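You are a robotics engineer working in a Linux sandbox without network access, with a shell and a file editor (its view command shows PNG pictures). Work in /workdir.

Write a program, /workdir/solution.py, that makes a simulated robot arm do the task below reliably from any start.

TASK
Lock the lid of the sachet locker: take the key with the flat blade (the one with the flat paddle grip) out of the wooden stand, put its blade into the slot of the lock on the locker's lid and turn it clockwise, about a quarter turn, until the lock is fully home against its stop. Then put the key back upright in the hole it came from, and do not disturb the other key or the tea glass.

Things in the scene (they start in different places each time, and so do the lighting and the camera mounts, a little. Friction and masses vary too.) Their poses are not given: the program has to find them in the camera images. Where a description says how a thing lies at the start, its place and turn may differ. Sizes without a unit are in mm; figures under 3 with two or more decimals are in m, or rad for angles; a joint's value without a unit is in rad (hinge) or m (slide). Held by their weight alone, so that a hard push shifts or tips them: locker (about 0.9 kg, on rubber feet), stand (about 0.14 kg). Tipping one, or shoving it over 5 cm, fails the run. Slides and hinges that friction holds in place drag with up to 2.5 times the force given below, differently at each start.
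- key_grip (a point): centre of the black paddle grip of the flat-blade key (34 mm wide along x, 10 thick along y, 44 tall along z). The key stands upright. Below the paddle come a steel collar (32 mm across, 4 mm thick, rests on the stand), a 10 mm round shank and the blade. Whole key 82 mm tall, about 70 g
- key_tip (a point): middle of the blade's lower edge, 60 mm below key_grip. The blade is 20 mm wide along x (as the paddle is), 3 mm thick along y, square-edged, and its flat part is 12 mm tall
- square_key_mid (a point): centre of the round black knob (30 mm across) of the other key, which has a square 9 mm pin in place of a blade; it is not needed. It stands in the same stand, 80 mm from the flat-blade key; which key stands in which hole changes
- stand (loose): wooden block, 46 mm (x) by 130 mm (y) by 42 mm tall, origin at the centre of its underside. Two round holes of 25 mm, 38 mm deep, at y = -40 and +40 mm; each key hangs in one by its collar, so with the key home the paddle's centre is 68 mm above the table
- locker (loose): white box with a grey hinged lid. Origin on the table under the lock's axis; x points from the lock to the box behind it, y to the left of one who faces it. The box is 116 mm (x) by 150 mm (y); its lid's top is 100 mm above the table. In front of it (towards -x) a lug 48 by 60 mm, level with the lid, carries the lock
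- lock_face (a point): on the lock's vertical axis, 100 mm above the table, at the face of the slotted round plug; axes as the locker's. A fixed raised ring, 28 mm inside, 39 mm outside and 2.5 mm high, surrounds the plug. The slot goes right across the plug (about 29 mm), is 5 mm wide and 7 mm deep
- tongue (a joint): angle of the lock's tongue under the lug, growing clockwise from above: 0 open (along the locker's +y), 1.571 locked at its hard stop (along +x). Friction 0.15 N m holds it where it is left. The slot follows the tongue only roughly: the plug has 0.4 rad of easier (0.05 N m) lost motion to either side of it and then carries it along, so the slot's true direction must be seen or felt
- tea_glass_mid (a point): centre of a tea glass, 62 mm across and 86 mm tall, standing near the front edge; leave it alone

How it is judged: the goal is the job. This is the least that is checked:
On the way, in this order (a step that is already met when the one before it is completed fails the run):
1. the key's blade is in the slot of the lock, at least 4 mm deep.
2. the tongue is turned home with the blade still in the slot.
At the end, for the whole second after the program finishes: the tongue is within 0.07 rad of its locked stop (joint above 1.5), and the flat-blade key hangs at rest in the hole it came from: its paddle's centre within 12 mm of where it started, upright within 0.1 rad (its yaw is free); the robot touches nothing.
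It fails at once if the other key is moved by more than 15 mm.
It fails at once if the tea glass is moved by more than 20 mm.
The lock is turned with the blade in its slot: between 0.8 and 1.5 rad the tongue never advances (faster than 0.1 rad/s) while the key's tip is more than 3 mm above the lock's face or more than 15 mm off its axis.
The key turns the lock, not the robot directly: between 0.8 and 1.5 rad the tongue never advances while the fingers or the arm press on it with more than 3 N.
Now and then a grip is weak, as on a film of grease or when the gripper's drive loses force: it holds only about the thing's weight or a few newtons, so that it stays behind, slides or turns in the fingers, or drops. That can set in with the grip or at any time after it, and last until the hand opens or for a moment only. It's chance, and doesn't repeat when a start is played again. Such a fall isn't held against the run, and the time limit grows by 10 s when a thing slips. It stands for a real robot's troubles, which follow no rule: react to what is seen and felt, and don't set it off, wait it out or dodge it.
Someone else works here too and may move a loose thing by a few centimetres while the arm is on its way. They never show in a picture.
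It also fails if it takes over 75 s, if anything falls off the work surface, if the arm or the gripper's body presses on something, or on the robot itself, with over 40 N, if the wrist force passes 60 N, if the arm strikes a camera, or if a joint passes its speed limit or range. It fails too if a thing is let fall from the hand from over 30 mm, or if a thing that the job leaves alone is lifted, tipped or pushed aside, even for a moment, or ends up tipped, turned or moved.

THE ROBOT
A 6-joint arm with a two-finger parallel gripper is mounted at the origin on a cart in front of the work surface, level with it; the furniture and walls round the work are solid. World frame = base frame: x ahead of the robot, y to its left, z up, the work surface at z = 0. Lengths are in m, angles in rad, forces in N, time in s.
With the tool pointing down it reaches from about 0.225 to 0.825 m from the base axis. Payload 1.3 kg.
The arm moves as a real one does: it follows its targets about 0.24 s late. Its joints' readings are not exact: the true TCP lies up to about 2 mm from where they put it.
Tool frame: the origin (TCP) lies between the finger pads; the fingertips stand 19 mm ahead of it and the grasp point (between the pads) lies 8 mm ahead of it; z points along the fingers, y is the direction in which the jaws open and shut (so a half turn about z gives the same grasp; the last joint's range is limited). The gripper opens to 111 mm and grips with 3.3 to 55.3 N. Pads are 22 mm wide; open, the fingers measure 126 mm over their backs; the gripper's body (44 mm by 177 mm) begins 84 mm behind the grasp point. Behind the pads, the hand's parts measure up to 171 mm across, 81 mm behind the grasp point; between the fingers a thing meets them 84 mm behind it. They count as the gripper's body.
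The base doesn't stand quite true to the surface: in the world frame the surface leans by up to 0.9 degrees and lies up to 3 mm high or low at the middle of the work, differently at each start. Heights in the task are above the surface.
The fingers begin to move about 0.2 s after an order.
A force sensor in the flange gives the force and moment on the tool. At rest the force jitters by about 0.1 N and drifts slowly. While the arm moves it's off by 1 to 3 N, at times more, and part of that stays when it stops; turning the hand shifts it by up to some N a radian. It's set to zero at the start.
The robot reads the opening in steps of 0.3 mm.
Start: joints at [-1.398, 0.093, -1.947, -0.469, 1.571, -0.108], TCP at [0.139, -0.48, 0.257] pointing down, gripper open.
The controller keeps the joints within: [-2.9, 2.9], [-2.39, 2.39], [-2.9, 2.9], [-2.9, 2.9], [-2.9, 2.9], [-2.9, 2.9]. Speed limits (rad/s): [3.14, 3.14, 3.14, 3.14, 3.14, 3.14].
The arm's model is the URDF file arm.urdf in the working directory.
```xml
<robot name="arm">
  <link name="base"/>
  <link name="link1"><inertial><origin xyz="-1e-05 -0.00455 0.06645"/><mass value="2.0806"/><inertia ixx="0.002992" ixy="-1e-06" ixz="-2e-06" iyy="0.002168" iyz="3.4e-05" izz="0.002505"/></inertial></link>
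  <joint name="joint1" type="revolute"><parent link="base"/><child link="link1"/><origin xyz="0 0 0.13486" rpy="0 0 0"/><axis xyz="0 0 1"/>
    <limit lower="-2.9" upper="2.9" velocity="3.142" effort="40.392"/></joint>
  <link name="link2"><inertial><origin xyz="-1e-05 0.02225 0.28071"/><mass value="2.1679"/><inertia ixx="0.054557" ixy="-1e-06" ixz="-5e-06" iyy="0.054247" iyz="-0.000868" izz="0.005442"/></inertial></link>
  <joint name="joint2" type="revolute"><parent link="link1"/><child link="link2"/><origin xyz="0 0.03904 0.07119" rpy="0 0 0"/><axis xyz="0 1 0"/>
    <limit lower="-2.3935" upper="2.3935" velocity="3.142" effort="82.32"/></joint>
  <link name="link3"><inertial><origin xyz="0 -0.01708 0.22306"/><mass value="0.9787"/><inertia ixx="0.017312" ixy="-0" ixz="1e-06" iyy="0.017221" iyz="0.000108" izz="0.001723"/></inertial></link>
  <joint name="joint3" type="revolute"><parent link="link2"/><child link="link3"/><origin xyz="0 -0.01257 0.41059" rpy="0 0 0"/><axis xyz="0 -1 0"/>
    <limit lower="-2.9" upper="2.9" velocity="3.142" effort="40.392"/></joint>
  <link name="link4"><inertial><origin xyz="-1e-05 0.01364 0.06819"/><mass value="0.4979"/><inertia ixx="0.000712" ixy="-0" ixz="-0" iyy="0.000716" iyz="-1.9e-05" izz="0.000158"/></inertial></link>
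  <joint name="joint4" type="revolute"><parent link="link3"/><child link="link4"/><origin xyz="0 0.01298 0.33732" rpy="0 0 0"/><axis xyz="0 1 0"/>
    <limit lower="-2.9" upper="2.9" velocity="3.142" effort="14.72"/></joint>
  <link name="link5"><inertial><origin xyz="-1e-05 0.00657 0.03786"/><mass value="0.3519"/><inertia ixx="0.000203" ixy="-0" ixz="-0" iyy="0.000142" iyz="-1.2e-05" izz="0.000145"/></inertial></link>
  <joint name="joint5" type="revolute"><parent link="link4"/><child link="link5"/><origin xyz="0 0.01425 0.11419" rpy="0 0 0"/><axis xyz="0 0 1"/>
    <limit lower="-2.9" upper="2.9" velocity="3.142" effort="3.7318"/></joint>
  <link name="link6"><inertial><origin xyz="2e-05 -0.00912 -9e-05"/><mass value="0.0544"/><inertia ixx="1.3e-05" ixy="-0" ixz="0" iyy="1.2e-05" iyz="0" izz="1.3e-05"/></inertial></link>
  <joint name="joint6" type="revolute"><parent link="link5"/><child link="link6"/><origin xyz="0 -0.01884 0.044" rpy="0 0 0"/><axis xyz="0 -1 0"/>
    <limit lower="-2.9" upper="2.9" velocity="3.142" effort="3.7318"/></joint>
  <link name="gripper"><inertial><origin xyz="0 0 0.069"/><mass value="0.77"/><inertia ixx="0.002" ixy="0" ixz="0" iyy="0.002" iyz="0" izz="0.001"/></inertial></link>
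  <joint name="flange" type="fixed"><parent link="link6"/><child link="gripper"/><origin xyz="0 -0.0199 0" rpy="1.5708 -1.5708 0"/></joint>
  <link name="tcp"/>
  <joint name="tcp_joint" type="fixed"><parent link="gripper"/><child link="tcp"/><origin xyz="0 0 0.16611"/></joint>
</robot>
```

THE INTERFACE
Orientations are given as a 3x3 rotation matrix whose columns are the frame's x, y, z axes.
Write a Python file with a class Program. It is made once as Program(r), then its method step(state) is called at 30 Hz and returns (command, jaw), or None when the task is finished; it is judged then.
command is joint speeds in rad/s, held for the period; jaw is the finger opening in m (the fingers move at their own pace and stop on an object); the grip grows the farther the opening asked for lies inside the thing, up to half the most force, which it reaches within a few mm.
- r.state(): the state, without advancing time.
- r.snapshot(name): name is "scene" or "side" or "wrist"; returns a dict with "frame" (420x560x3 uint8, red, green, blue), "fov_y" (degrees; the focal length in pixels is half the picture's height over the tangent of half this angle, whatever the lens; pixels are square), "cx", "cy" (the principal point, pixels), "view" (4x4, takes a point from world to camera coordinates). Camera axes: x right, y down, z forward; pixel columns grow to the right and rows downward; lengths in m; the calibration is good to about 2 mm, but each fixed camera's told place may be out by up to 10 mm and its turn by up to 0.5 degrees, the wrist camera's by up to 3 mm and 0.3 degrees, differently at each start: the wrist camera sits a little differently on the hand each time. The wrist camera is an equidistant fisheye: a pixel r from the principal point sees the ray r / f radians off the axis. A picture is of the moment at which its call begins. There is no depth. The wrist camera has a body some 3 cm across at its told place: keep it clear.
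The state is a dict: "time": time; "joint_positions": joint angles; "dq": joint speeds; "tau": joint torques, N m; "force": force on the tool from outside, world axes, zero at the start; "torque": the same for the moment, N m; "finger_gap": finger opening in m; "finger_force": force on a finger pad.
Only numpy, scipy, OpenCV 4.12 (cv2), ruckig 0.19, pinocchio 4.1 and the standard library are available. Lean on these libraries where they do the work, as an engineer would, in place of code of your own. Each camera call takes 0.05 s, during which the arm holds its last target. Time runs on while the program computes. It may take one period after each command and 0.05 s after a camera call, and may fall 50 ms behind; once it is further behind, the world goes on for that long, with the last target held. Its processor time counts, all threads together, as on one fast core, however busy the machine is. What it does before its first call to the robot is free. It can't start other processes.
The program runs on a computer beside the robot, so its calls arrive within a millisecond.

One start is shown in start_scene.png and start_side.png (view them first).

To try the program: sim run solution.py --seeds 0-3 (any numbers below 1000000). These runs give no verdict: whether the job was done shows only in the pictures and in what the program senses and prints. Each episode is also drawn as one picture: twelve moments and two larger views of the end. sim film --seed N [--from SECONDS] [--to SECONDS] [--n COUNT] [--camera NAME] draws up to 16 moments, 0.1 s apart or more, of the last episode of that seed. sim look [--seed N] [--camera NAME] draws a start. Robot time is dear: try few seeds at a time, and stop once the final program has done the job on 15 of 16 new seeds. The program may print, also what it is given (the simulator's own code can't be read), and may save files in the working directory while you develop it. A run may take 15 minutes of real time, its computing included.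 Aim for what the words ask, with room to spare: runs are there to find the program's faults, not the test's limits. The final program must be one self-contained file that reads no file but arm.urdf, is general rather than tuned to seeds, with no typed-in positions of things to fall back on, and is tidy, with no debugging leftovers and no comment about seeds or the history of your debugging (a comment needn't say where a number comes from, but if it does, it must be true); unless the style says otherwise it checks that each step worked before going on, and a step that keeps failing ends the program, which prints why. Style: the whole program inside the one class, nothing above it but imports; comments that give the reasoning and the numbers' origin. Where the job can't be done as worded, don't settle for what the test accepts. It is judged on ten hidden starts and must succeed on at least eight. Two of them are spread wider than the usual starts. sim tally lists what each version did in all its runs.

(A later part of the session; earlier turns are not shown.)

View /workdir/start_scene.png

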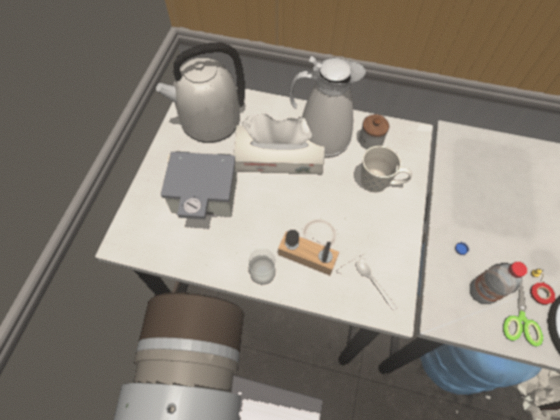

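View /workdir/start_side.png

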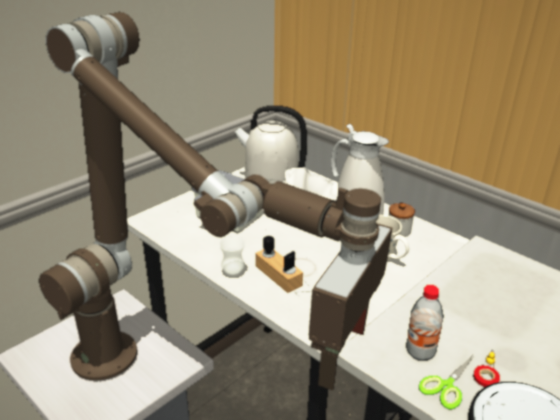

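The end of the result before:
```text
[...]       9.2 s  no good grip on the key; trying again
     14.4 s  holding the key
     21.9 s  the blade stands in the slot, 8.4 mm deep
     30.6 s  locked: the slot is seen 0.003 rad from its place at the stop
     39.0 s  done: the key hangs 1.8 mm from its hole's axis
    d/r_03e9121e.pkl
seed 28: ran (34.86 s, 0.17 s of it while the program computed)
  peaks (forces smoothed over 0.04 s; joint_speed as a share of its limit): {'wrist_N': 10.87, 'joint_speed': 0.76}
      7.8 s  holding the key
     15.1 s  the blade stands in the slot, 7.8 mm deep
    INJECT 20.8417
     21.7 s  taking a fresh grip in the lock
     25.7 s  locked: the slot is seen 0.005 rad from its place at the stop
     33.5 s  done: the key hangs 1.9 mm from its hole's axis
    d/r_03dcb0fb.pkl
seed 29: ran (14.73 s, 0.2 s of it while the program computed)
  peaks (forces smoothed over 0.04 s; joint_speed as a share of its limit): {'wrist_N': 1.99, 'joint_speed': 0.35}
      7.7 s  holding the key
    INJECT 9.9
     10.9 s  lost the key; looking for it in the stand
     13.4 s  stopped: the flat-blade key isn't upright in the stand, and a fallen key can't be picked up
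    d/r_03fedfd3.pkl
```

```bash
cd /workdir && cat solution.py && sim tally
```

```bash
cd /workdir && sim run solution.py --seeds 100-103
```

```text
import itertools

import cv2
import numpy as np
import pinocchio as pin
from ruckig import InputParameter, Ruckig, Synchronization, Trajectory
from scipy.ndimage import map_coordinates
from scipy.optimize import least_squares


class Program:
    """Takes the flat-blade key from its stand, locks the locker with it and puts it back.

    The scene camera gives rough places. Everything precise comes from fitting outlines in the
    wrist camera's pictures just before each contact, as things may be moved meanwhile. Contacts
    are made by feel. The job is one generator, which yields a joint target (or None, to hold)
    every period.

    Units are m, rad, N and s. The "hand" frame is the tool frame turned so that z points up and x
    to the wrist camera's side. A hand pose is (x, y, z, yaw, pitch), a thing's is (x, y, z, yaw).
    """

    class Failed(Exception):
        """A step cannot be done; the message says why."""

    class Lost(Exception):
        """The key is not where the program left it."""

    DT = 1 / 30

    # The arm's servos start out aimed at the given start, even while the joints rest a little off it.
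    START = np.array([-1.398, 0.093, -1.947, -0.469, 1.571, -0.108])
    # Most of the servos' delay is a first-order lag of 0.18 s; this lead cancels two thirds of it.
    LEAD = 0.12
    # Joint friction (N m) and the servos' integral gains (N m / rad s), from torques in step tests.
    FRICTION = np.array([1.6, 5.7, 2.9, 0.95, 0.12, 0.12])
    INTEGRAL_GAIN = np.array([1900, 4600, 2350, 1900, 500, 500])

    # From the task's description.
    TIP = 0.060  # the blade's lower edge, below the paddle's centre
    STAND_TOP = 0.042
    KEY_HOME = 0.068  # the paddle's centre above the table, with the key in its hole
    LOCK_TOP = 0.100
    # The slot's yaw from the locker's x axis with the tongue at its stop, where the tongue points
    # along that axis and the plug is its lost motion further clockwise.
    HOME = -0.4

    # Measured in wrist pictures: the radius of the ring's outline, and the place of the two bright
    # rivets on the lid, which give the locker's yaw and, by their spacing, its height.
    RING = 0.0189
    RIVET = (0.1258, 0.0499)

    GRIP = 0.002  # TCP above the paddle's centre: a deep grip, the fingertips 5 mm above the collar
    CARRY = 0.125  # height of the carried key's tip: over the locker, the glass and the other key

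    def __init__(self, r):
        self.r = r
        self.model = pin.buildModelFromUrdf("arm.urdf")
        self.data = self.model.createData()
        self.tcp = self.model.getFrameId("tcp")
        self.state, self.history = None, []

        self.sent = self.START.copy()  # the servos' target: the sum of all commands so far
        self.q = self.START.copy()  # the joints that give self.ref
        self.ref = None  # the hand pose aimed at
        self.jaw = 0.111
        self.unloaded = None  # force and torque readings from before the latest contact
        self.press = self.lean = self.swing = 0.0  # see brace()

        self.mount = np.zeros(3)  # correction of the wrist camera's place, see calibrate()
        self.stand = self.lock = None  # poses: the stand's origin, the lock's face
        self.side = None  # sign of y of the key's hole in the stand
        self.slot_floor = None
        self.held = None  # the key in the hand: (x, z, pitch), or None
        self.slipped = False
        self.locked = False

        # Solids are sets of corners; only their convex hull matters. The paddle's edges are rounded.
        self.paddle = np.vstack([self.box((-x, x), (-y, y), (-z, z))
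                                 for x, y, z in ((.017, .003, .020), (.015, .005, .020), (.015, .003, .022))])
        self.collar = self.cylinder(0.016, (-0.026, -0.022))
        self.blade = self.box((-0.011, 0.011), (-0.002, 0.002), (-0.026, -0.061))
        self.script = self.job()

    def step(self, state):
        self.state = state
        self.history.append(state)
        try:
            q = next(self.script)
        except StopIteration:
            return None
        except self.Failed as why:
            self.say(f"stopped: {why}")
            return None
        target = (self.q if q is None else q) + self.brace()
        speed = np.clip((target - self.sent) / self.DT, -2.8, 2.8)
        self.sent += speed * self.DT
        return speed, self.jaw

    def say(self, text):
        print(f"{self.state['time']:5.1f} s  {text}")

    # ---------------------------------------------------------------- geometry

    @staticmethod
    def frame(x, y, z, yaw=0.0, pitch=0.0):
        T = np.eye(4)
        T[:3, :3] = pin.rpy.rpyToMatrix(0.0, float(pitch), float(yaw))
        T[:3, 3] = x, y, z
        return T

    @staticmethod
    def apply(T, points):
        return points @ T[:3, :3].T + T[:3, 3]

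    @staticmethod
    def box(xs, ys, zs):
        return np.array(list(itertools.product(xs, ys, zs)), float)

    @staticmethod
    def cylinder(radius, zs, x=0.0, y=0.0, n=32):
        a = np.arange(n) * 2 * np.pi / n
        return np.vstack([np.c_[x + radius * np.cos(a), y + radius * np.sin(a), np.full(n, z)] for z in zs])

    @staticmethod
    def grid(*axes):
        return np.stack(np.meshgrid(*axes, indexing="ij"), -1).reshape(-1, len(axes))

    @staticmethod
    def nearest(angle, to, period=np.pi):
        return angle + period * np.round((to - angle) / period)

    def key_in_hand(self, held):
        return self.frame(held[0], 0, held[1], 0, held[2])

    def hole(self):
        """Where the paddle's centre is when the key hangs in its hole."""
        return self.apply(self.frame(*self.stand), np.array([0, 0.04 * self.side, self.KEY_HOME]))

    def tip(self):
        """Where the held key's tip is."""
        return self.apply(self.frame(*self.here()) @ self.key_in_hand(self.held), np.array([0, 0, -self.TIP]))

    @staticmethod
    def over(place, yaw, z, back=0.0):
        """The hand pose above a place. Stepping back puts the place in view beyond the fingers."""
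        return np.array([place[0] - back * np.cos(yaw), place[1] - back * np.sin(yaw), z, yaw, 0.0])

    def tip_over(self, place, yaw, z, back=0.0):
        """The hand pose that holds the key upright with its tip above a place."""
        key = self.frame(*self.over(place, yaw, z + self.TIP, back))
        return np.r_[(key @ np.linalg.inv(self.key_in_hand(self.held)))[:3, 3], yaw, -self.held[2]]

    # ---------------------------------------------------------------- arm and gripper

    def hand(self, q):
        pin.framesForwardKinematics(self.model, self.data, q)
        return self.data.oMf[self.tcp].homogeneous @ np.diag([1.0, -1.0, -1.0, 1.0])

    def jacobian(self, q):
        return pin.computeFrameJacobian(self.model, self.data, q, self.tcp, pin.LOCAL_WORLD_ALIGNED)

    def here(self, q=None):
        """The hand's pose at joints q, or as measured."""
        T = self.hand(self.state["joint_positions"] if q is None else q)
        yaw = np.arctan2(-T[0, 1], T[1, 1])
        if self.ref is not None:
            yaw = self.nearest(yaw, self.ref[3], 2 * np.pi)
        return np.r_[T[:3, 3], yaw, np.arctan2(-T[2, 0], T[2, 2])]

    def aim(self, pose):
        """Make a nearby pose the target and return its joints, by Newton's method."""
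        goal, q = self.frame(*pose), self.q.copy()
        for _ in range(8):
            T = self.hand(q)
            error = np.r_[goal[:3, 3] - T[:3, 3], pin.log3(goal[:3, :3] @ T[:3, :3].T)]
            if np.abs(error).max() < 1e-6:
                break
            q += np.linalg.solve(self.jacobian(q), error)
        else:
            raise self.Failed("a pose is out of the arm's reach")
        if np.any(np.abs(q) > self.model.upperPositionLimit - 0.03):
            raise self.Failed("a pose is beyond a joint's range")
        self.q, self.ref = q, np.array(pose, float)
        return q

    def feel(self, name, periods):
        return np.mean([s[name] for s in self.history[-periods:]], axis=0)

    def load(self, name, periods=2):
        """The force or torque that the latest contact has added."""
        return self.feel(name, periods) - self.unloaded[name]

    def unstick(self):
        """Return a function that gives target offsets to start the joints off in given directions.

        A joint that reverses sticks until its servo has integrated enough error to overcome the
        friction, and meanwhile the others take the hand 3 to 4 mm off its line. A short pulse on
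        the target supplies that integral at once; 85 % of it, so as not to overshoot.
        """
        gravity = pin.computeGeneralizedGravity(self.model, self.data, self.state["joint_positions"])
        torque = np.clip(self.feel("tau", 2) - gravity, -1.3 * self.FRICTION, 1.3 * self.FRICTION)

        def pulse(direction):
            wanted = np.where(direction != 0, direction * self.FRICTION, torque)
            push = np.clip(wanted - torque, -0.7 * self.FRICTION, 0.7 * self.FRICTION)
            torque[:] += push
            return 0.85 * push / self.INTEGRAL_GAIN / self.DT

        return pulse

    def brace(self):
        """Joint offsets that hold the locker still through the key, while self.press is set.

        A stiff tongue takes more torque than the locker's feet resist by themselves. Pressing down
        with self.press adds friction, and a push to the locker's right, at the lock, which lies in
        front of the feet, opposes the clockwise twist. The push is made by joint 5, whose servo
        is soft, and is read from the moment, as the force reading shifts when the hand turns.
        """
        J = self.jacobian(self.q)
        left = np.array([-np.sin(self.lock[3]), np.cos(self.lock[3])])
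        if self.press:
            lack = self.press - self.load("force")[2]
            if self.tip()[2] < self.slot_floor - 0.0012:  # the locker rocks, or the key slides up
                lack = min(lack, -1.0)
            self.lean = np.clip(self.lean + 2.5 * lack * self.DT, 0, 14)
            moment = self.load("torque")
            aside = np.array([-moment[1], moment[0]]) / 0.228  # the flange is this far above the tip
            # The second term bounds the whole sideways force, for when the blade wedges in the slot.
            lack = 0.45 * self.press - max(left @ aside, 0.65 * np.linalg.norm(aside))
            self.swing = np.clip(self.swing + 0.025 * lack * self.DT, 0, 0.08)
        else:
            self.lean, self.swing = 0.75 * self.lean, 0.75 * self.swing
        offset = -self.lean * J[2] / (self.INTEGRAL_GAIN / 4)  # the divisor is about each joint's stiffness
        offset[4] = -self.swing * np.sign(J[:2, 4] @ left)
        return offset

    def wait(self, seconds):
        for _ in range(round(seconds / self.DT)):
            yield None

    def still(self):
        """Wait, for about a second at most, until the hand has stopped."""
        yield from self.wait(0.1)
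        for _ in range(30):
            moved = np.abs(self.here() - self.here(self.history[-3]["joint_positions"]))
            if moved[:3].max() < 0.0004 and moved[3] < 0.004:
                break
            yield None

    def settle(self, tolerance):
        """Wait until the hand is on its target in x and y, helping the joints that stuck short."""
        yield from self.still()
        error = self.q - self.state["joint_positions"]
        pulse, direction = self.unstick(), np.sign(error) * (np.abs(error) > 0.001)
        for _ in range(30):
            if np.abs(self.here() - self.ref)[:2].max() < tolerance:
                break
            yield self.q + 0.7 * pulse(direction)

    def move(self, pose, speed=0.35, spin=1.8, stop=None):
        """Move the hand in a straight line. Returns False if stop() cut the move short."""
        plan, path = InputParameter(5), Trajectory(5)
        plan.current_position, plan.target_position = list(self.ref), list(pose)
        plan.max_velocity = [speed] * 3 + [spin] * 2
        plan.max_acceleration = [0.7] * 3 + [4.0] * 2
        plan.max_jerk = [3.0] * 3 + [25.0] * 2
        plan.synchronization = Synchronization.Phase
        Ruckig(5).calculate(plan, path)
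        pulse = self.unstick()
        for t in np.arange(self.DT, path.duration + self.DT, self.DT):
            before = self.q
            change = self.aim(path.at_time(min(t, path.duration))[0]) - before
            yield self.q + self.LEAD * change / self.DT + pulse(np.sign(change) * (np.abs(change) > 2e-6))
            if self.held is not None and self.state["finger_gap"] < 0.005:
                raise self.Lost
            if stop and stop():
                return False
        return True

    def rise(self, height, speed=0.2):
        yield from self.move(self.ref + (0, 0, height, 0, 0), speed)

    def lower(self, depth, speed, limit):
        """Go down until the upward force has grown by limit. Returns whether it has."""
        self.unloaded = {name: self.feel(name, 5) for name in ("force", "torque")}

        def touching():
            return self.load("force")[2] > limit

        yield from self.move(self.ref - (0, 0, depth, 0, 0), speed, stop=touching)
        for _ in range(12):  # the arm is still following
            if touching():
                yield self.aim(np.r_[self.ref[:2], self.here()[2], self.ref[3:]])
                return True
            yield None
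        return False

    def set_jaw(self, gap):
        self.jaw = gap
        yield from self.wait(0.35)
        for _ in range(45):
            if abs(self.state["finger_gap"] - self.history[-3]["finger_gap"]) < 0.0002:
                break
            yield None

    def release(self, gap):
        self.held = None
        yield from self.set_jaw(gap)

    def poor_grip(self):
        """A sound grip reads 27 N on the 10 mm paddle and hasn't slipped."""
        return self.slipped or self.feel("finger_force", 3) < 15 or self.state["finger_gap"] > 0.0115

    # ---------------------------------------------------------------- pictures

    def snap(self, name):
        state = self.r.state()
        pic = dict(self.r.snapshot(name), fisheye=name == "wrist", gap=state["finger_gap"],
                   hand=self.hand(state["joint_positions"]))
        return self.develop(pic)

    def develop(self, pic):
        """Add the fields in which edges are sought: ratios and logarithms, which shade hardly alters."""
        pic["focal"] = pic["frame"].shape[0] / 2 / np.tan(np.radians(pic["fov_y"]) / 2)
        r, g, b = cv2.split(np.float32(pic["frame"]))
        pic["bare"] = np.log(np.maximum(np.maximum(r, g), b) + 10)
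        pic["light"] = pic["bare"].copy()  # the same, less what the hand hides
        pic["wood"] = (r + g - 2 * b) / (r + g + 2 * b + 40)
        pic["red"] = (r - g) / (r + g + 10)
        if pic["fisheye"]:
            H, half = pic["hand"], pic["gap"] / 2
            pic["view"] = pic["view"] @ H @ self.frame(*self.mount) @ np.linalg.inv(H)
            self.hide(pic, H, self.box((-0.06, 0.024), (-0.09, 0.09), [0.075]))  # the gripper's body
< truncated lines 335-600 >
...= yield from self.view(pose)
            seen = self.see_stand(pic)
            if seen is not None:
                self.stand = seen
                return pic
        raise self.Failed("the wrist camera can't find the stand")

    def find_slot(self, views):
        """Look from each (yaw, height of the tip, step back) in turn until the lock and its slot show."""
        for yaw, z, back in views:
            pose = self.tip_over(self.lock, yaw, z, back)
            pose[1] = min(pose[1], self.lock[1])  # a wall may be close on the locker's left
            pic = yield from self.view(pose)
            seen = self.see_lock(pic, 0.075, np.pi / 2)
            if seen is not None:
                self.lock = seen
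                slot = self.see_slot(pic)
                if slot is not None:
                    return slot
        raise self.Failed("the wrist camera can't find the lock's slot")

    def find_slot_closely(self, yaw):
        """Look along the slot, where its walls don't blur its edges, with other views in reserve."""
        return (yield from self.find_slot([(yaw, self.lock[2] + 0.018, 0.025), (yaw, 0.16, 0.04), (0.3, 0.2, 0.02)]))

    # ---------------------------------------------------------------- the steps

    def survey(self):
        """Find the stand and the locker, within the arm's reach over the table, from the start pose."""
        self.calibrate()
        pic = self.snap("scene")
        xs = np.arange(0.22, 0.72, 0.003)
        self.stand = self.spot_stand(pic, xs, np.arange(-0.4, 0.45, 0.003))
        self.lock = self.spot_lock(pic, xs, np.arange(-0.3, 0.37, 0.003))
        if self.stand is None or self.lock is None:
            raise self.Failed("the scene camera doesn't show both the stand and the locker")
        self.lock[3] = self.nearest(self.lock[3], 0.0)  # the lock is at the locker's front
        self.ref = self.here(self.START)

    def find_key(self):
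        """Pose of the flat-blade key, looking in both holes until it is known which is its own."""
        pic = yield from self.find_stand(self.over(self.stand, self.stand[3], 0.21))
        for self.side in [self.side] if self.side else [1, -1]:
            key = self.see_key(pic, self.hole(), self.stand[3] + np.array([-0.7, 0, 0.7, np.pi / 2]))
            if key is not None:
                return key
        raise self.Failed("the flat-blade key isn't upright in the stand, and a fallen key can't be picked up")

    def grip(self, height):
        """Close on the paddle, whose centre is at this height, and note how the key sits in the hand."""
        yield from self.set_jaw(0.0)
        pic = self.snap("wrist")
        row = self.see_paddle_end(pic)
        if row is None or not 0.008 < pic["gap"] < 0.012:
            return False
        self.held = self.fit_held(pic, row, np.array([0, height - pic["hand"][2, 3], 0]), 0)
        self.slipped = False
        return True

    def draw(self, height, speed):
        """Lift the key a little. Returns whether it came along."""
        yield from self.view(self.ref + (0, 0, height, 0, 0), speed)
        return not self.poor_grip()

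    def take_key(self, key):
        for _ in range(6):
            hover = self.over(key, key[3], key[2] + 0.056)  # the fingertips 15 mm above the paddle
            pic = yield from self.find_stand(hover)
            key = self.see_key(pic, self.hole(), [key[3]])
            if key is None:
                key = yield from self.find_key()
                continue
            if np.linalg.norm(key[:2] - self.ref[:2]) > 0.006:  # the stand has been moved
                continue
            yield from self.move(self.over(key, key[3], key[2] + 0.05))
            if not (yield from self.lower(0.05 - self.GRIP, 0.07, 5)):
                yield from self.settle(0.001)
                seen = self.see_key(self.snap("wrist"), key, [key[3]])
                if seen is not None and np.linalg.norm(seen[:2] - key[:2]) < 0.003 and (yield from self.grip(key[2])):
                    # Check with the blade still in the hole, and again just above it.
                    if (yield from self.draw(0.02, 0.08)) and (yield from self.draw(0.025, 0.1)):
                        self.say("holding the key")
                        return
                    yield from self.seat_key()
                yield from self.release(0.045)
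            self.say("no good grip on the key; trying again")
            yield from self.rise(hover[2] - self.ref[2])
        raise self.Failed("can't get a firm grip on the key")

    def insert(self, slot):
        asides = [0, 0, 0.001, -0.001, 0.002, -0.002]  # across the slot, for each try
        for _ in range(9):
            before, slot = slot, (yield from self.find_slot_closely(slot[3]))
            if np.linalg.norm(slot[:2] - before[:2]) > 0.008 or abs(slot[3] - self.ref[3]) > 0.2:
                continue  # the locker has been moved, so this was a slanting view
            spot, held = self.apply(self.frame(*slot), np.array([0, asides[0], 0])), self.held
            yield from self.move(self.tip_over(spot, slot[3], slot[2] + 0.010))
            yield from self.settle(0.0005)
            seen = self.see_lock((yield from self.look()), 0.004, 0.4)
            if seen is None or np.linalg.norm(seen[:2] - self.lock[:2]) > 0.002 or self.held is not held:
                continue
            touched = yield from self.lower(0.024, 0.010, 2.2)
            yield from self.look()
            # Heights are good to about 1.5 mm, which tells the face from the floor 7 mm below it.
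            depth = slot[2] - self.tip()[2]
            if touched and depth > 0.0035:
                self.slot_floor = self.tip()[2]
                self.say(f"the blade stands in the slot, {depth * 1000:.1f} mm deep")
                return
            self.say("the blade missed the slot")
            yield from self.rise(0.02, 0.06)
            asides.pop(0)
            if not asides:
                break
        raise self.Failed("the blade won't go into the slot")

    def ease(self, angle):
        """Take the load off the key in the slot. The lost motion keeps this from turning the tongue back."""
        self.press = 0.0
        yield from self.move(self.tip_over(self.lock, self.ref[3] + angle, self.tip()[2]), 0.03)
        yield from self.still()

    def regrip(self):
        """Open and close on the key as it stands in the slot, the pads near enough to keep it up."""
        self.say("taking a fresh grip in the lock")
        pried = max(self.state["finger_gap"] - 0.010, 0) / 0.022  # the paddle's twist between the 22 mm pads
        yield from self.ease(0.08 + pried)
        height = self.slot_floor + self.TIP
        yield from self.release(0.018)
        yield from self.move(self.over(self.lock, self.ref[3], height + self.GRIP), 0.05)
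        yield from self.still()
        if not (yield from self.grip(height)):
            raise self.Lost

    def turn(self):
        """Turn clockwise to the stop, in stages, looking after each whether the locker has stayed put."""
        press, spin = 7.5, 0.8  # the locker begins to rock on its front feet at about this force
        drag, first_yaw = None, self.lock[3]
        for _ in range(18):
            if self.poor_grip():
                yield from self.regrip()
            if not self.press:
                self.press = press
                yield from self.wait(0.8)

            # The blade's play and the give of the grip put the hand 0.1 to 0.22 ahead of the slot.
            # So go to just short of the stop, and feel for it from there in small steps.
            left = self.ref[3] - (self.lock[3] + self.HOME - 0.12)
            step = left / np.ceil(left / 0.6) if left > 0.05 else 0.05
            yaw, place = self.lock[3], self.here()[:2]

            def trouble():  # the last means that the locker is sliding
                return (self.poor_grip() or self.load("torque")[2] > 0.7
                        or np.linalg.norm(self.here()[:2] - place) > 0.003)

            if not (yield from self.move(self.ref - (0, 0, 0, step, 0), spin=spin, stop=trouble)):
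                yield self.aim(np.r_[self.ref[:3], self.here()[3], self.ref[4]])
            seen = self.see_lock((yield from self.look()), 0.01, 0.7)
            if seen is not None:
                self.lock = seen
            if self.poor_grip():
                continue

            ahead = self.lock[3] + self.HOME - self.here()[3]
            spun, torque = yaw - self.lock[3], self.load("torque", 4)[2]
            if ahead < 0.1:
                if first_yaw - self.lock[3] > 0.45:  # the box has then swung nearly 4 cm
                    raise self.Failed("the lock is so stiff that the locker turns with the key")
                if spun > 0.03:
                    self.say("the locker turned with the key; holding it harder")
                    press, spin = min(press + 1.5, 10.5), 0.4
                    yield from self.ease(0.15)
            elif drag is None:
                drag = torque
            elif torque > drag + 0.06 or spun > 0.5 * step or ahead > 0.35:
                break  # at the stop the torque rises or the locker comes along
        yield from self.ease(0.15)

    def withdraw(self):
        for _ in range(4):
            if self.poor_grip():
                yield from self.regrip()
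            if (yield from self.draw(0.005, 0.03)):  # the blade is still in the slot
                yield from self.draw(0.018, 0.08)
                if self.tip()[2] < self.lock[2] + 0.005:  # the key has slid down again
                    yield from self.lower(self.tip()[2] - self.slot_floor + 0.008, 0.010, 2.2)
                    continue
                return
            yield from self.lower(self.tip()[2] - self.slot_floor + 0.008, 0.010, 2.2)
        raise self.Failed("can't draw the key out of the lock")

    def lock_lid(self):
        yield from self.rise(self.CARRY - self.tip()[2])
        slot = yield from self.find_slot([(0.3, 0.16, 0.02), (0.8, 0.19, 0.04), (0.0, 0.22, 0.0)])
        for _ in range(3):
            yield from self.insert(slot)
            yield from self.turn()
            yield from self.withdraw()
            # The slot can only lie at HOME if it has carried the tongue to its stop.
            slot = yield from self.find_slot_closely(self.ref[3])
            short = slot[3] - self.lock[3] - self.HOME
            self.locked = short < 0.03
            if self.locked:
                self.say(f"locked: the slot is seen {abs(short):.3f} rad from its place at the stop")
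                return
            self.say(f"the lock is {short:.2f} rad short of its stop")
        raise self.Failed("the lock won't turn home")

    def seat_key(self):
        """Lower the held key into its hole until the collar rests on the stand."""
        for _ in range(5):
            hole, held = self.hole(), self.held
            seat, top = hole[2] - self.TIP, self.stand[2] + self.STAND_TOP
            if self.tip()[2] > top - 0.003:  # line up: the blade has 2 mm to spare on each side
                yield from self.move(self.tip_over(hole, self.ref[3], top + 0.012))
                yield from self.settle(0.0007)
                yield from self.find_stand(self.ref)
                if (np.linalg.norm(self.hole()[:2] - hole[:2]) > 0.0015 or self.held is not held
                        or self.tip()[2] > top + 0.02):
                    continue
            fast = self.tip()[2] - seat - 0.006
            if fast < 0.002 or not (yield from self.lower(fast, 0.04, 3)):
                yield from self.lower(self.tip()[2] - seat + 0.010, 0.012, 2)
            yield from self.look()
            if self.tip()[2] < seat + 0.008:
                return
            self.say("the blade missed the hole")
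            yield from self.rise(top + 0.015 - self.tip()[2], 0.06)
        raise self.Failed("the key won't go back into its hole")

    def put_back(self):
        yield from self.rise(self.CARRY - self.tip()[2])
        yield from self.find_stand(self.tip_over(self.hole(), self.stand[3], self.CARRY, 0.01))
        yield from self.seat_key()
        yield from self.release(0.04)
        pic = yield from self.view(self.ref + (0, 0, 0.065, 0, 0), 0.15)
        key = self.see_key(pic, self.hole(), [self.ref[3]])
        if key is None or np.linalg.norm(key[:2] - self.hole()[:2]) > 0.008:
            raise self.Lost
        self.say(f"done: the key hangs {np.linalg.norm(key[:2] - self.hole()[:2]) * 1000:.1f} mm from its hole's axis")

    def job(self):
        self.survey()
        for _ in range(3):
            try:
                self.jaw = 0.045  # the fingers then pass well clear of the other key
                yield from self.take_key((yield from self.find_key()))
                if not self.locked:
                    yield from self.lock_lid()
                yield from self.put_back()
                return
            except self.Lost:
                # It may have fallen back into its hole, and can then be taken again.
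                self.say("lost the key; looking for it in the stand")
                self.held, self.press = None, 0.0
                yield from self.rise(0.22 - self.ref[2])
        raise self.Failed("the key keeps getting lost")
versions 1-15: 58 runs
version 16, dev.py: 1 runs, on seeds 22; peak wrist force 19 N, highest fall 0 mm, largest shift of a thing to be left alone 2 mm
version 17, dev.py: 1 runs, on seeds 24; peak wrist force 17 N, highest fall 0 mm, largest shift of a thing to be left alone 2 mm
version 18, dev.py: 1 runs, on seeds 26; peak wrist force 18 N, highest fall 0 mm, largest shift of a thing to be left alone 1 mm
version 19, dev.py: 1 runs, on seeds 39; peak wrist force 12 N, highest fall 0 mm, largest shift of a thing to be left alone 2 mm
version 20, dev.py: 1 runs, on seeds 25; peak wrist force 17 N, highest fall 0 mm, largest shift of a thing to be left alone 2 mm
version 21, dev.py: 1 runs, on seeds 21; peak wrist force 2 N, highest fall 1396 mm, largest shift of a thing to be left alone 1081 mm
version 22, dev.py: 1 runs, on seeds 24; peak wrist force 2 N, highest fall 219 mm, largest shift of a thing to be left alone 546 mm
version 23, dev.py: 1 runs, on seeds 24; peak wrist force 2 N, highest fall 215 mm, largest shift of a thing to be left alone 571 mm
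version 24, dev.py: 1 runs, on seeds 25; peak wrist force 17 N, highest fall 98 mm, largest shift of a thing to be left alone 105 mm
version 25, dev.py: 1 runs, on seeds 27; peak wrist force 11 N, highest fall 0 mm, largest shift of a thing to be left alone 2 mm
version 26, dev.py: 1 runs, on seeds 28; peak wrist force 11 N, highest fall 0 mm, largest shift of a thing to be left alone 3 mm
version 27, dev.py: 1 runs, on seeds 29; peak wrist force 2 N, highest fall 1289 mm, largest shift of a thing to be left alone 927 mm
The program as it stands hasn't run.
```

```text
seed 100: ran (33.62 s, 0.23 s of it while the program computed)
  peaks (forces smoothed over 0.04 s; joint_speed as a share of its limit): {'wrist_N': 8.7, 'joint_speed': 0.52}
  printed:
      7.6 s  holding the key
     15.1 s  the blade stands in the slot, 6.7 mm deep
     24.1 s  locked: the slot is seen 0.004 rad from its place at the stop
     32.3 s  done: the key hangs 1.5 mm from its hole's axis
seed 101: ran (34.46 s, 0.28 s of it while the program computed)
  peaks (forces smoothed over 0.04 s; joint_speed as a share of its limit): {'wrist_N': 17.91, 'joint_speed': 0.57}
  printed:
      7.9 s  holding the key
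     15.9 s  the blade stands in the slot, 8.0 mm deep
     25.4 s  locked: the slot is seen 0.007 rad from its place at the stop
     33.1 s  done: the key hangs 1.6 mm from its hole's axis
seed 102: ran (34.38 s, 0.23 s of it while the program computed)
  peaks (forces smoothed over 0.04 s; joint_speed as a share of its limit): {'wrist_N': 12.5, 'joint_speed': 0.53}; upsets: ['locker was moved 26 mm at 9.8 s']
  printed:
      7.8 s  holding the key
     15.5 s  the blade stands in the slot, 7.4 mm deep
     24.8 s  locked: the slot is seen 0.022 rad from its place at the stop
     33.0 s  done: the key hangs 1.4 mm from its hole's axis
seed 103: ran (33.43 s, 0.28 s of it while the program computed)
  peaks (forces smoothed over 0.04 s; joint_speed as a share of its limit): {'wrist_N': 16.2, 'joint_speed': 0.62}; upsets: ['locker was moved 18 mm at 9.5 s']
  printed:
      7.8 s  holding the key
     15.3 s  the blade stands in the slot, 7.7 mm deep
     24.4 s  locked: the slot is seen 0.002 rad from its place at the stop
     32.1 s  done: the key hangs 1.5 mm from its hole's axis
seed 100 drawn, picture: /workdir/pics/film_74_100.png
seed 101 drawn, picture: /workdir/pics/film_74_101.png
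seed 102 drawn, picture: /workdir/pics/film_74_102.png
seed 103 drawn, picture: /workdir/pics/film_74_103.png
4 run
```

View /workdir/pics/film_74_102.png

```bash
cd /workdir && sed -n 335,602p solution.py
```

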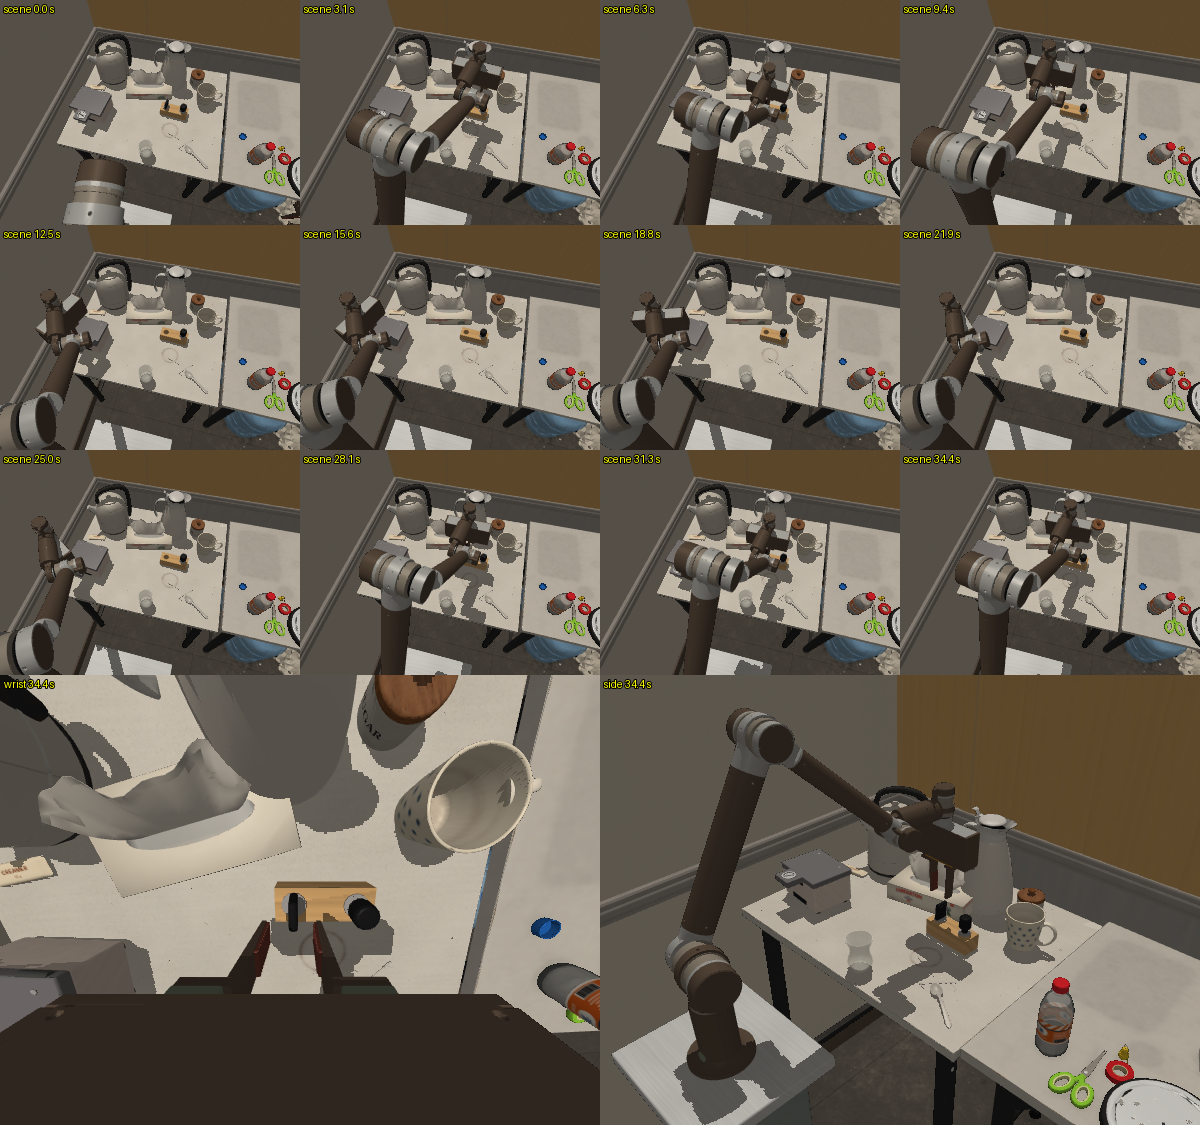

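```text
            for s in (1, -1):  # the fingers, from tip to root
                tip = self.box((-0.012, 0.012), (s * (half - 0.001), s * (half + 0.008)), [-0.020])
                root = self.box((-0.014, 0.014), (s * (half - 0.001), s * (half + 0.016)), [0.075])
                self.hide(pic, H, np.vstack([tip, root]))
            if self.held is not None:
                for solid in (self.paddle, self.collar, self.blade):
                    self.hide(pic, H @ self.key_in_hand(self.held), solid)
        return pic

    def hide(self, pic, T, solid):
        mask = np.zeros(pic["light"].shape, np.uint8)
        uv = self.project(pic, self.apply(T, self.outline(pic, T, solid, 0.005)[0]))
        cv2.fillPoly(mask, [np.int32(np.round(uv))], 1)
        mask = cv2.dilate(mask, None) > 0
        pic["light"][mask] = pic["wood"][mask] = np.nan

    def project(self, pic, points):
        c = self.apply(pic["view"], points)
        if pic["fisheye"]:
            r = np.hypot(c[..., 0], c[..., 1]) + 1e-12
            scale = np.arctan2(r, c[..., 2]) / r
        else:
            scale = 1 / c[..., 2]
        return c[..., :2] * (pic["focal"] * scale)[..., None] + (pic["cx"], pic["cy"])

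    @staticmethod
    def sample(field, uv):
        return map_coordinates(field, (uv[..., 1], uv[..., 0]), order=1, cval=np.nan)

    def outline(self, pic, T, solid, spacing):
        """Points along the silhouette of a solid placed at T, and its direction there, in the solid's frame."""
        c = self.apply(pic["view"] @ T, solid)
        hull = solid[cv2.convexHull(np.float32(c[:, :2] / c[:, 2:]), returnPoints=False)[:, 0]]
        points, along = [], []
        for a, b in zip(hull, np.roll(hull, -1, 0)):
            length = np.linalg.norm(b - a)
            n = max(1, int(length / spacing))
            points.append(a + (np.arange(n)[:, None] + 0.5) / n * (b - a))
            along.append(np.tile((b - a) / length, (n, 1)))
        return np.vstack(points), np.vstack(along)

    def fit(self, pic, parts, place, start, spread, reaches):
        """Adjust x until the silhouettes of a thing at place(x) lie on edges in the picture.

        A part is (solid, field that is higher inside it, least step at its edge, spacing of samples).
        Each round seeks edges up to so many pixels, its reach, across the silhouette; spread is how
        far x is likely to be from start. Returns x and, for each part, the share of its visible
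        silhouette that lies on an edge.
        """
        x = start = np.array(start, float)
        spread = np.array(spread)
        for reach in reaches:
            T = place(x)
            offsets = np.arange(-reach - 1, reach + 1.01, 0.25)
            found, shares = [], []
            for solid, field, least, spacing in parts:
                points, along = self.outline(pic, T, solid, spacing)
                uv = self.project(pic, self.apply(T, points))
                tangent = self.project(pic, self.apply(T, points + 1e-4 * along)) - uv
                normal = tangent[:, ::-1] * (1, -1) / np.linalg.norm(tangent, axis=1)[:, None]
                profile = self.sample(field, uv[:, None] + offsets[:, None] * normal[:, None])
                fall = profile[:, :-8] - profile[:, 8:]  # over two pixels, outwards
                visible = np.isfinite(fall).all(1)
                fall = np.nan_to_num(fall)
                best = fall.max(1, keepdims=True)
                near = np.abs(np.arange(fall.shape[1]) - fall.argmax(1)[:, None]) <= 5
                weight = np.maximum(fall - 0.6 * best, 0) * near + 1e-12
                shift = weight @ offsets[4:-4] / weight.sum(1)  # centroid of the steepest fall
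                good = visible & (best[:, 0] > least)
                found.append((points[good], normal[good], (uv + shift[:, None] * normal)[good]))
                shares.append((good & (np.abs(shift) < 1.2)).sum() / max(visible.sum(), len(visible) / 3))
            points, normal, edge = map(np.vstack, zip(*found))

            def misfit(x):
                gap = self.project(pic, self.apply(place(x), points)) - edge
                return np.r_[(gap * normal).sum(1), 0.3 * (x - start) / spread]

            # The robust loss discounts the edges of shadows and of other things.
            x = least_squares(misfit, x, x_scale=spread, loss="cauchy", f_scale=0.25 * reach, max_nfev=6).x
        return x, np.array(shares)

    def contrast(self, pic, poses, bright, dark, full):
        """For each pose of a thing and each pair of its points: how much brighter the first is, -1 to 1."""
        c, s = np.cos(poses[:, 3:]), np.sin(poses[:, 3:])
        values = []
        for p in (bright, dark):
            turned = np.stack([c * p[:, 0] - s * p[:, 1], s * p[:, 0] + c * p[:, 1], 0 * c + p[:, 2]], -1)
            values.append(self.sample(pic["light"], self.project(pic, turned + poses[:, None, :3])))
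        return np.nan_to_num(np.clip((values[0] - values[1]) / full, -1, 1))

    # ---------------------------------------------------------------- finding things

    def calibrate(self):
        """Correct the wrist camera's place from where it sees the two red finger pads.

        Its told place may be 3 mm out, and the blade has only 1 mm to spare on each side of the slot.
        The pads' visible size was fitted to wrist pictures.
        """
        pic = self.snap("wrist")
        half = pic["gap"] / 2
        pads = [(self.box((-0.01, 0.01), (s * half, s * (half + 0.0025)), (-0.015, 0.035)), pic["red"], 0.08, 0.001)
                for s in (1, -1)]
        self.mount, shares = self.fit(pic, pads, lambda x: pic["hand"] @ self.frame(*x), np.zeros(3),
                                      [0.003] * 3, (10, 5, 3, 2))
        if shares.min() < 0.6:
            raise self.Failed("the wrist camera doesn't see the finger pads")

    def spot_stand(self, pic, xs, ys):
        """Rough pose of the stand: the stand-sized patch that is yellower than the table, or None."""
        plan = self.sample(pic["wood"], self.project(pic, self.grid(xs, ys, [0.03]))).reshape(len(xs), len(ys))
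        wood = cv2.morphologyEx(np.uint8(plan > np.nanmedian(plan) + 0.11), cv2.MORPH_OPEN, np.ones((3, 3)))
        bridge = np.ones((round(0.014 / (xs[1] - xs[0])),) * 2)  # the keys may cut the patch in pieces
        count, labels = cv2.connectedComponents(cv2.dilate(wood, bridge))
        pose, least = None, 50
        for label in range(1, count):
            i, j = np.nonzero((labels == label) & (wood > 0))
            (x, y), (a, b), angle = cv2.minAreaRect(np.float32(np.c_[xs[i], ys[j]] * 1000))
            miss = abs(max(a, b) - 135) + abs(min(a, b) - 55)  # mm; the sides add a little to the top
            if miss < least:
                yaw = self.nearest(np.radians(angle) + (np.pi / 2 if a > b else 0), 0.0)
                pose, least = np.array([x / 1000, y / 1000, 0.0, yaw]), miss
        return pose

    def lid_score(self, pic, poses):
        """How well each pose of the lock shows an even lid, darker than its surroundings and the plug."""

        def rim(inset):  # the outline of the lid and the lug
            return np.vstack([self.box(np.linspace(0.035, 0.132, 5), (inset - 0.076, 0.076 - inset), [0]),
                              self.box([0.024 + inset], (-0.065, -0.045, 0.045, 0.065), [0]),
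                              self.box([0.143 - inset], (-0.06, -0.02, 0.02, 0.06), [0]),
                              self.box((-0.016, 0.005), (inset - 0.030, 0.030 - inset), [0])])

        inside = rim(0.006)
        outline = self.contrast(pic, poses, rim(-0.012), inside, 0.4)
        plug = self.contrast(pic, poses, self.cylinder(0.012, [0], n=len(inside)), inside, 0.3)
        uneven = np.abs(self.contrast(pic, poses, np.tile((0.08, 0, 0), (len(inside), 1)), inside, 0.3))
        return (outline + plug - uneven).mean(1)

    def spot_lock(self, pic, xs, ys):
        """Rough pose of the lock: a bright disc with the lid beside it, or None."""
        poses = self.grid(xs, ys, [self.LOCK_TOP], [0.0])
        disc = self.contrast(pic, poses, self.cylinder(0.014, [0], n=12), self.cylinder(0.023, [0], n=12), 0.3)
        disc = disc.mean(1) - disc.std(1)
        best, yaws = np.argsort(-disc)[:100], np.arange(-np.pi, np.pi, 0.08)
        poses = np.repeat(poses[best], len(yaws), 0)
        poses[:, 3] = np.tile(yaws, len(best))
        score = self.lid_score(pic, poses) + np.repeat(disc[best], len(yaws))
        return poses[score.argmax()] if score.max() > 0.8 else None

    def see_stand(self, pic):
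        """Pose of the stand in a wrist picture, or None."""
        last, span = self.stand, np.arange(-0.14, 0.14, 0.002)
        rough = self.spot_stand(pic, last[0] + span, last[1] + span)
        starts = [last] if rough is None else [np.r_[rough[:2], last[2], self.nearest(rough[3], last[3])], last]
        block = [(self.box((-0.023, 0.023), (-0.065, 0.065), (0, self.STAND_TOP)), pic["wood"], 0.06, 0.002)]
        for start in starts:
            pose, share = self.fit(pic, block, lambda x: self.frame(*x), start, [.01, .01, .003, .1], (12, 6, 3, 2))
            if share[0] > 0.55:
                return pose
        return None

    def see_key(self, pic, place, yaws):
        """Pose of an upright paddle near a place, or None. The round knob matches only half of its outline."""
        paddle = [(self.paddle, -pic["light"], 0.25, 0.002)]
        fits = [self.fit(pic, paddle, lambda x: self.frame(x[0], x[1], place[2], x[2]), [*place[:2], yaw],
                         [0.005, 0.005, 0.3], (10, 5, 3, 2)) for yaw in yaws]
        x, share = max(fits, key=lambda fit: fit[1][0])
        return np.r_[x[:2], place[2], self.nearest(x[2], self.stand[3])] if share[0] > 0.65 else None

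    def see_lock(self, pic, radius, turn):
        """Pose of the lock in a wrist picture, within radius and turn of the last one, or None."""
        last, span = self.lock, np.arange(-radius, radius, 0.002)
        poses = self.grid(last[0] + span, last[1] + span, [last[2]], [0.0])
        score = self.contrast(pic, poses, self.cylinder(0.0165, [0], n=20), self.cylinder(0.0215, [0], n=20), 0.15)
        ring = [(self.cylinder(self.RING, [0.001]), pic["light"], 0.1, 0.002)]
        xy, share = self.fit(pic, ring, lambda x: self.frame(*x, last[2]), poses[score.mean(1).argmax(), :2],
                             [0.01, 0.01], (6, 3, 2))
        if share[0] < 0.6:
            return None

        # The ring fixes a line of sight. Search along that, and in yaw, for the rivets.
        centre = np.r_[xy, last[2]]
        sight = np.linalg.inv(pic["view"])[:3, 3] - centre
        rise, yaw = self.grid(np.arange(-0.010, 0.0101, 0.002), last[3] + np.arange(-turn, turn, 0.008)).T
        poses = np.c_[centre + np.outer(rise, sight / sight[2]), yaw]
        x, y = self.RIVET
        on, around = (np.vstack([self.cylinder(r, [0], x, s * y, 8) for s in (1, -1)]) for r in (0.0022, 0.0048))
        score = self.contrast(pic, poses, on, around, 0.2).mean(1)
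        best = np.argsort(-score)[:200]
        start = poses[best[np.argmax(score[best] + 0.3 * self.lid_score(pic, poses[best]))]]
        rivets = [(self.cylinder(0.0033, [0], x, s * y, 12), pic["light"], 0.1, 0.002) for s in (1, -1)]
        pose, shares = self.fit(pic, ring + rivets, lambda x: self.frame(*x), start, [.01, .01, .005, .1], (2, 2, 2))
        return pose if shares[0] > 0.6 and shares[1:].max() > 0.5 else None

    def see_slot(self, pic):
        """Pose of the slot in a wrist picture, with x along it, or None."""
        lock, along = self.lock, np.linspace(-0.011, 0.011, 12)
        poses = self.grid([lock[0]], [lock[1]], [lock[2]], np.arange(0, np.pi, 0.03))
        score = self.contrast(pic, poses, self.box(along, (-0.0045, 0.0045), [0]),
                              self.box(along, (-0.001, 0.001), [0]), 0.15).mean(1)

        def place(x):
            return self.frame(*lock[:3], x[0]) @ self.frame(0, x[1], 0)

        slot = [(self.box((-0.0135, 0.0135), (-0.0025, 0.0025), [0]), -pic["light"], 0.1, 0.001)]
        x, share = self.fit(pic, slot, place, [poses[score.argmax(), 3], 0], [0.1, 0.001], (3, 2, 2))
        # Of its two directions, take the one that lies between open and locked.
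        return np.r_[place(x)[:3, 3], self.nearest(x[0], lock[3] + np.pi / 4)] if share[0] > 0.45 else None

    def paddle_end(self, pic, held):
        """The pixel at which a key so held would show its paddle's lower end."""
        uv = self.project(pic, self.apply(pic["hand"] @ self.key_in_hand(held), self.paddle))
        return uv[np.argsort(uv[:, 1])[:2]].mean(0)

    def see_paddle_end(self, pic):
        """The row of the held paddle's lower end, or None. Any slip of the key moves it."""
        column, row = np.int32(np.round(self.paddle_end(pic, (0, -self.GRIP, 0))))
        # Each row's brightest pixel, so that the narrower dark slot isn't taken for more paddle.
        light = cv2.blur(pic["bare"][row - 45:row + 45, column - 5:column + 6], (3, 1)).max(1)
        dark = np.median(light[52:70]) + 0.3 - light
        total = np.r_[0, np.cumsum(np.where(dark > 0, 1, -2))]
        start = np.argmin(total[:np.argmax(total - np.minimum.accumulate(total)) + 1])  # of the longest dark run
        if start == 0 or dark[start] <= 0:
            return None
        # One row is taken off for the paddle's rounded corners.
        return row - 45 + start - dark[start] / (dark[start] - dark[start - 1]) - 1

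    def fit_held(self, pic, row, held, free):
        """The key's pose in the hand, with component free adjusted to put the paddle's end in this row."""

        def with_value(value):
            return np.r_[held[:free], value, held[free + 1:]]

        fit = least_squares(lambda value: self.paddle_end(pic, with_value(value))[1] - row, held[free], x_scale=0.01)
        return with_value(fit.x)

    def check_held(self, pic):
        if pic["gap"] < 0.005:
            raise self.Lost
        row = self.see_paddle_end(pic)
        if row is None or abs(row - self.paddle_end(pic, self.held)[1]) < 2:  # it is steady to half a pixel
            return
        if self.press:  # standing on the slot's floor the key's height is known, so it has pivoted
            height = self.slot_floor + self.TIP - pic["hand"][2, 3]
            self.held = self.fit_held(pic, row, np.array([self.held[0], height, 0.0]), 2)
        else:  # otherwise the loads are along the key, so it has slid
            self.held = self.fit_held(pic, row, self.held, 1)
        self.slipped = True
        self.say("the key has slipped in the fingers")

    def look(self):
        """Take a wrist picture at rest; every one also checks the held key."""
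        yield from self.still()
        pic = self.snap("wrist")
        if self.held is not None:
            self.check_held(pic)
        return pic

    def view(self, pose, speed=0.35):
        yield from self.move(pose, speed)
        return (yield from self.look())

    def find_stand(self, pose):
        """Look for the stand from this hand pose, or else from higher up. Returns the picture."""
        for pose in (pose, self.over(self.stand, self.stand[3], 0.25, 0.02)):
            pic = yield from self.view(pose)
            seen = self.see_stand(pic)
            if seen is not None:
```

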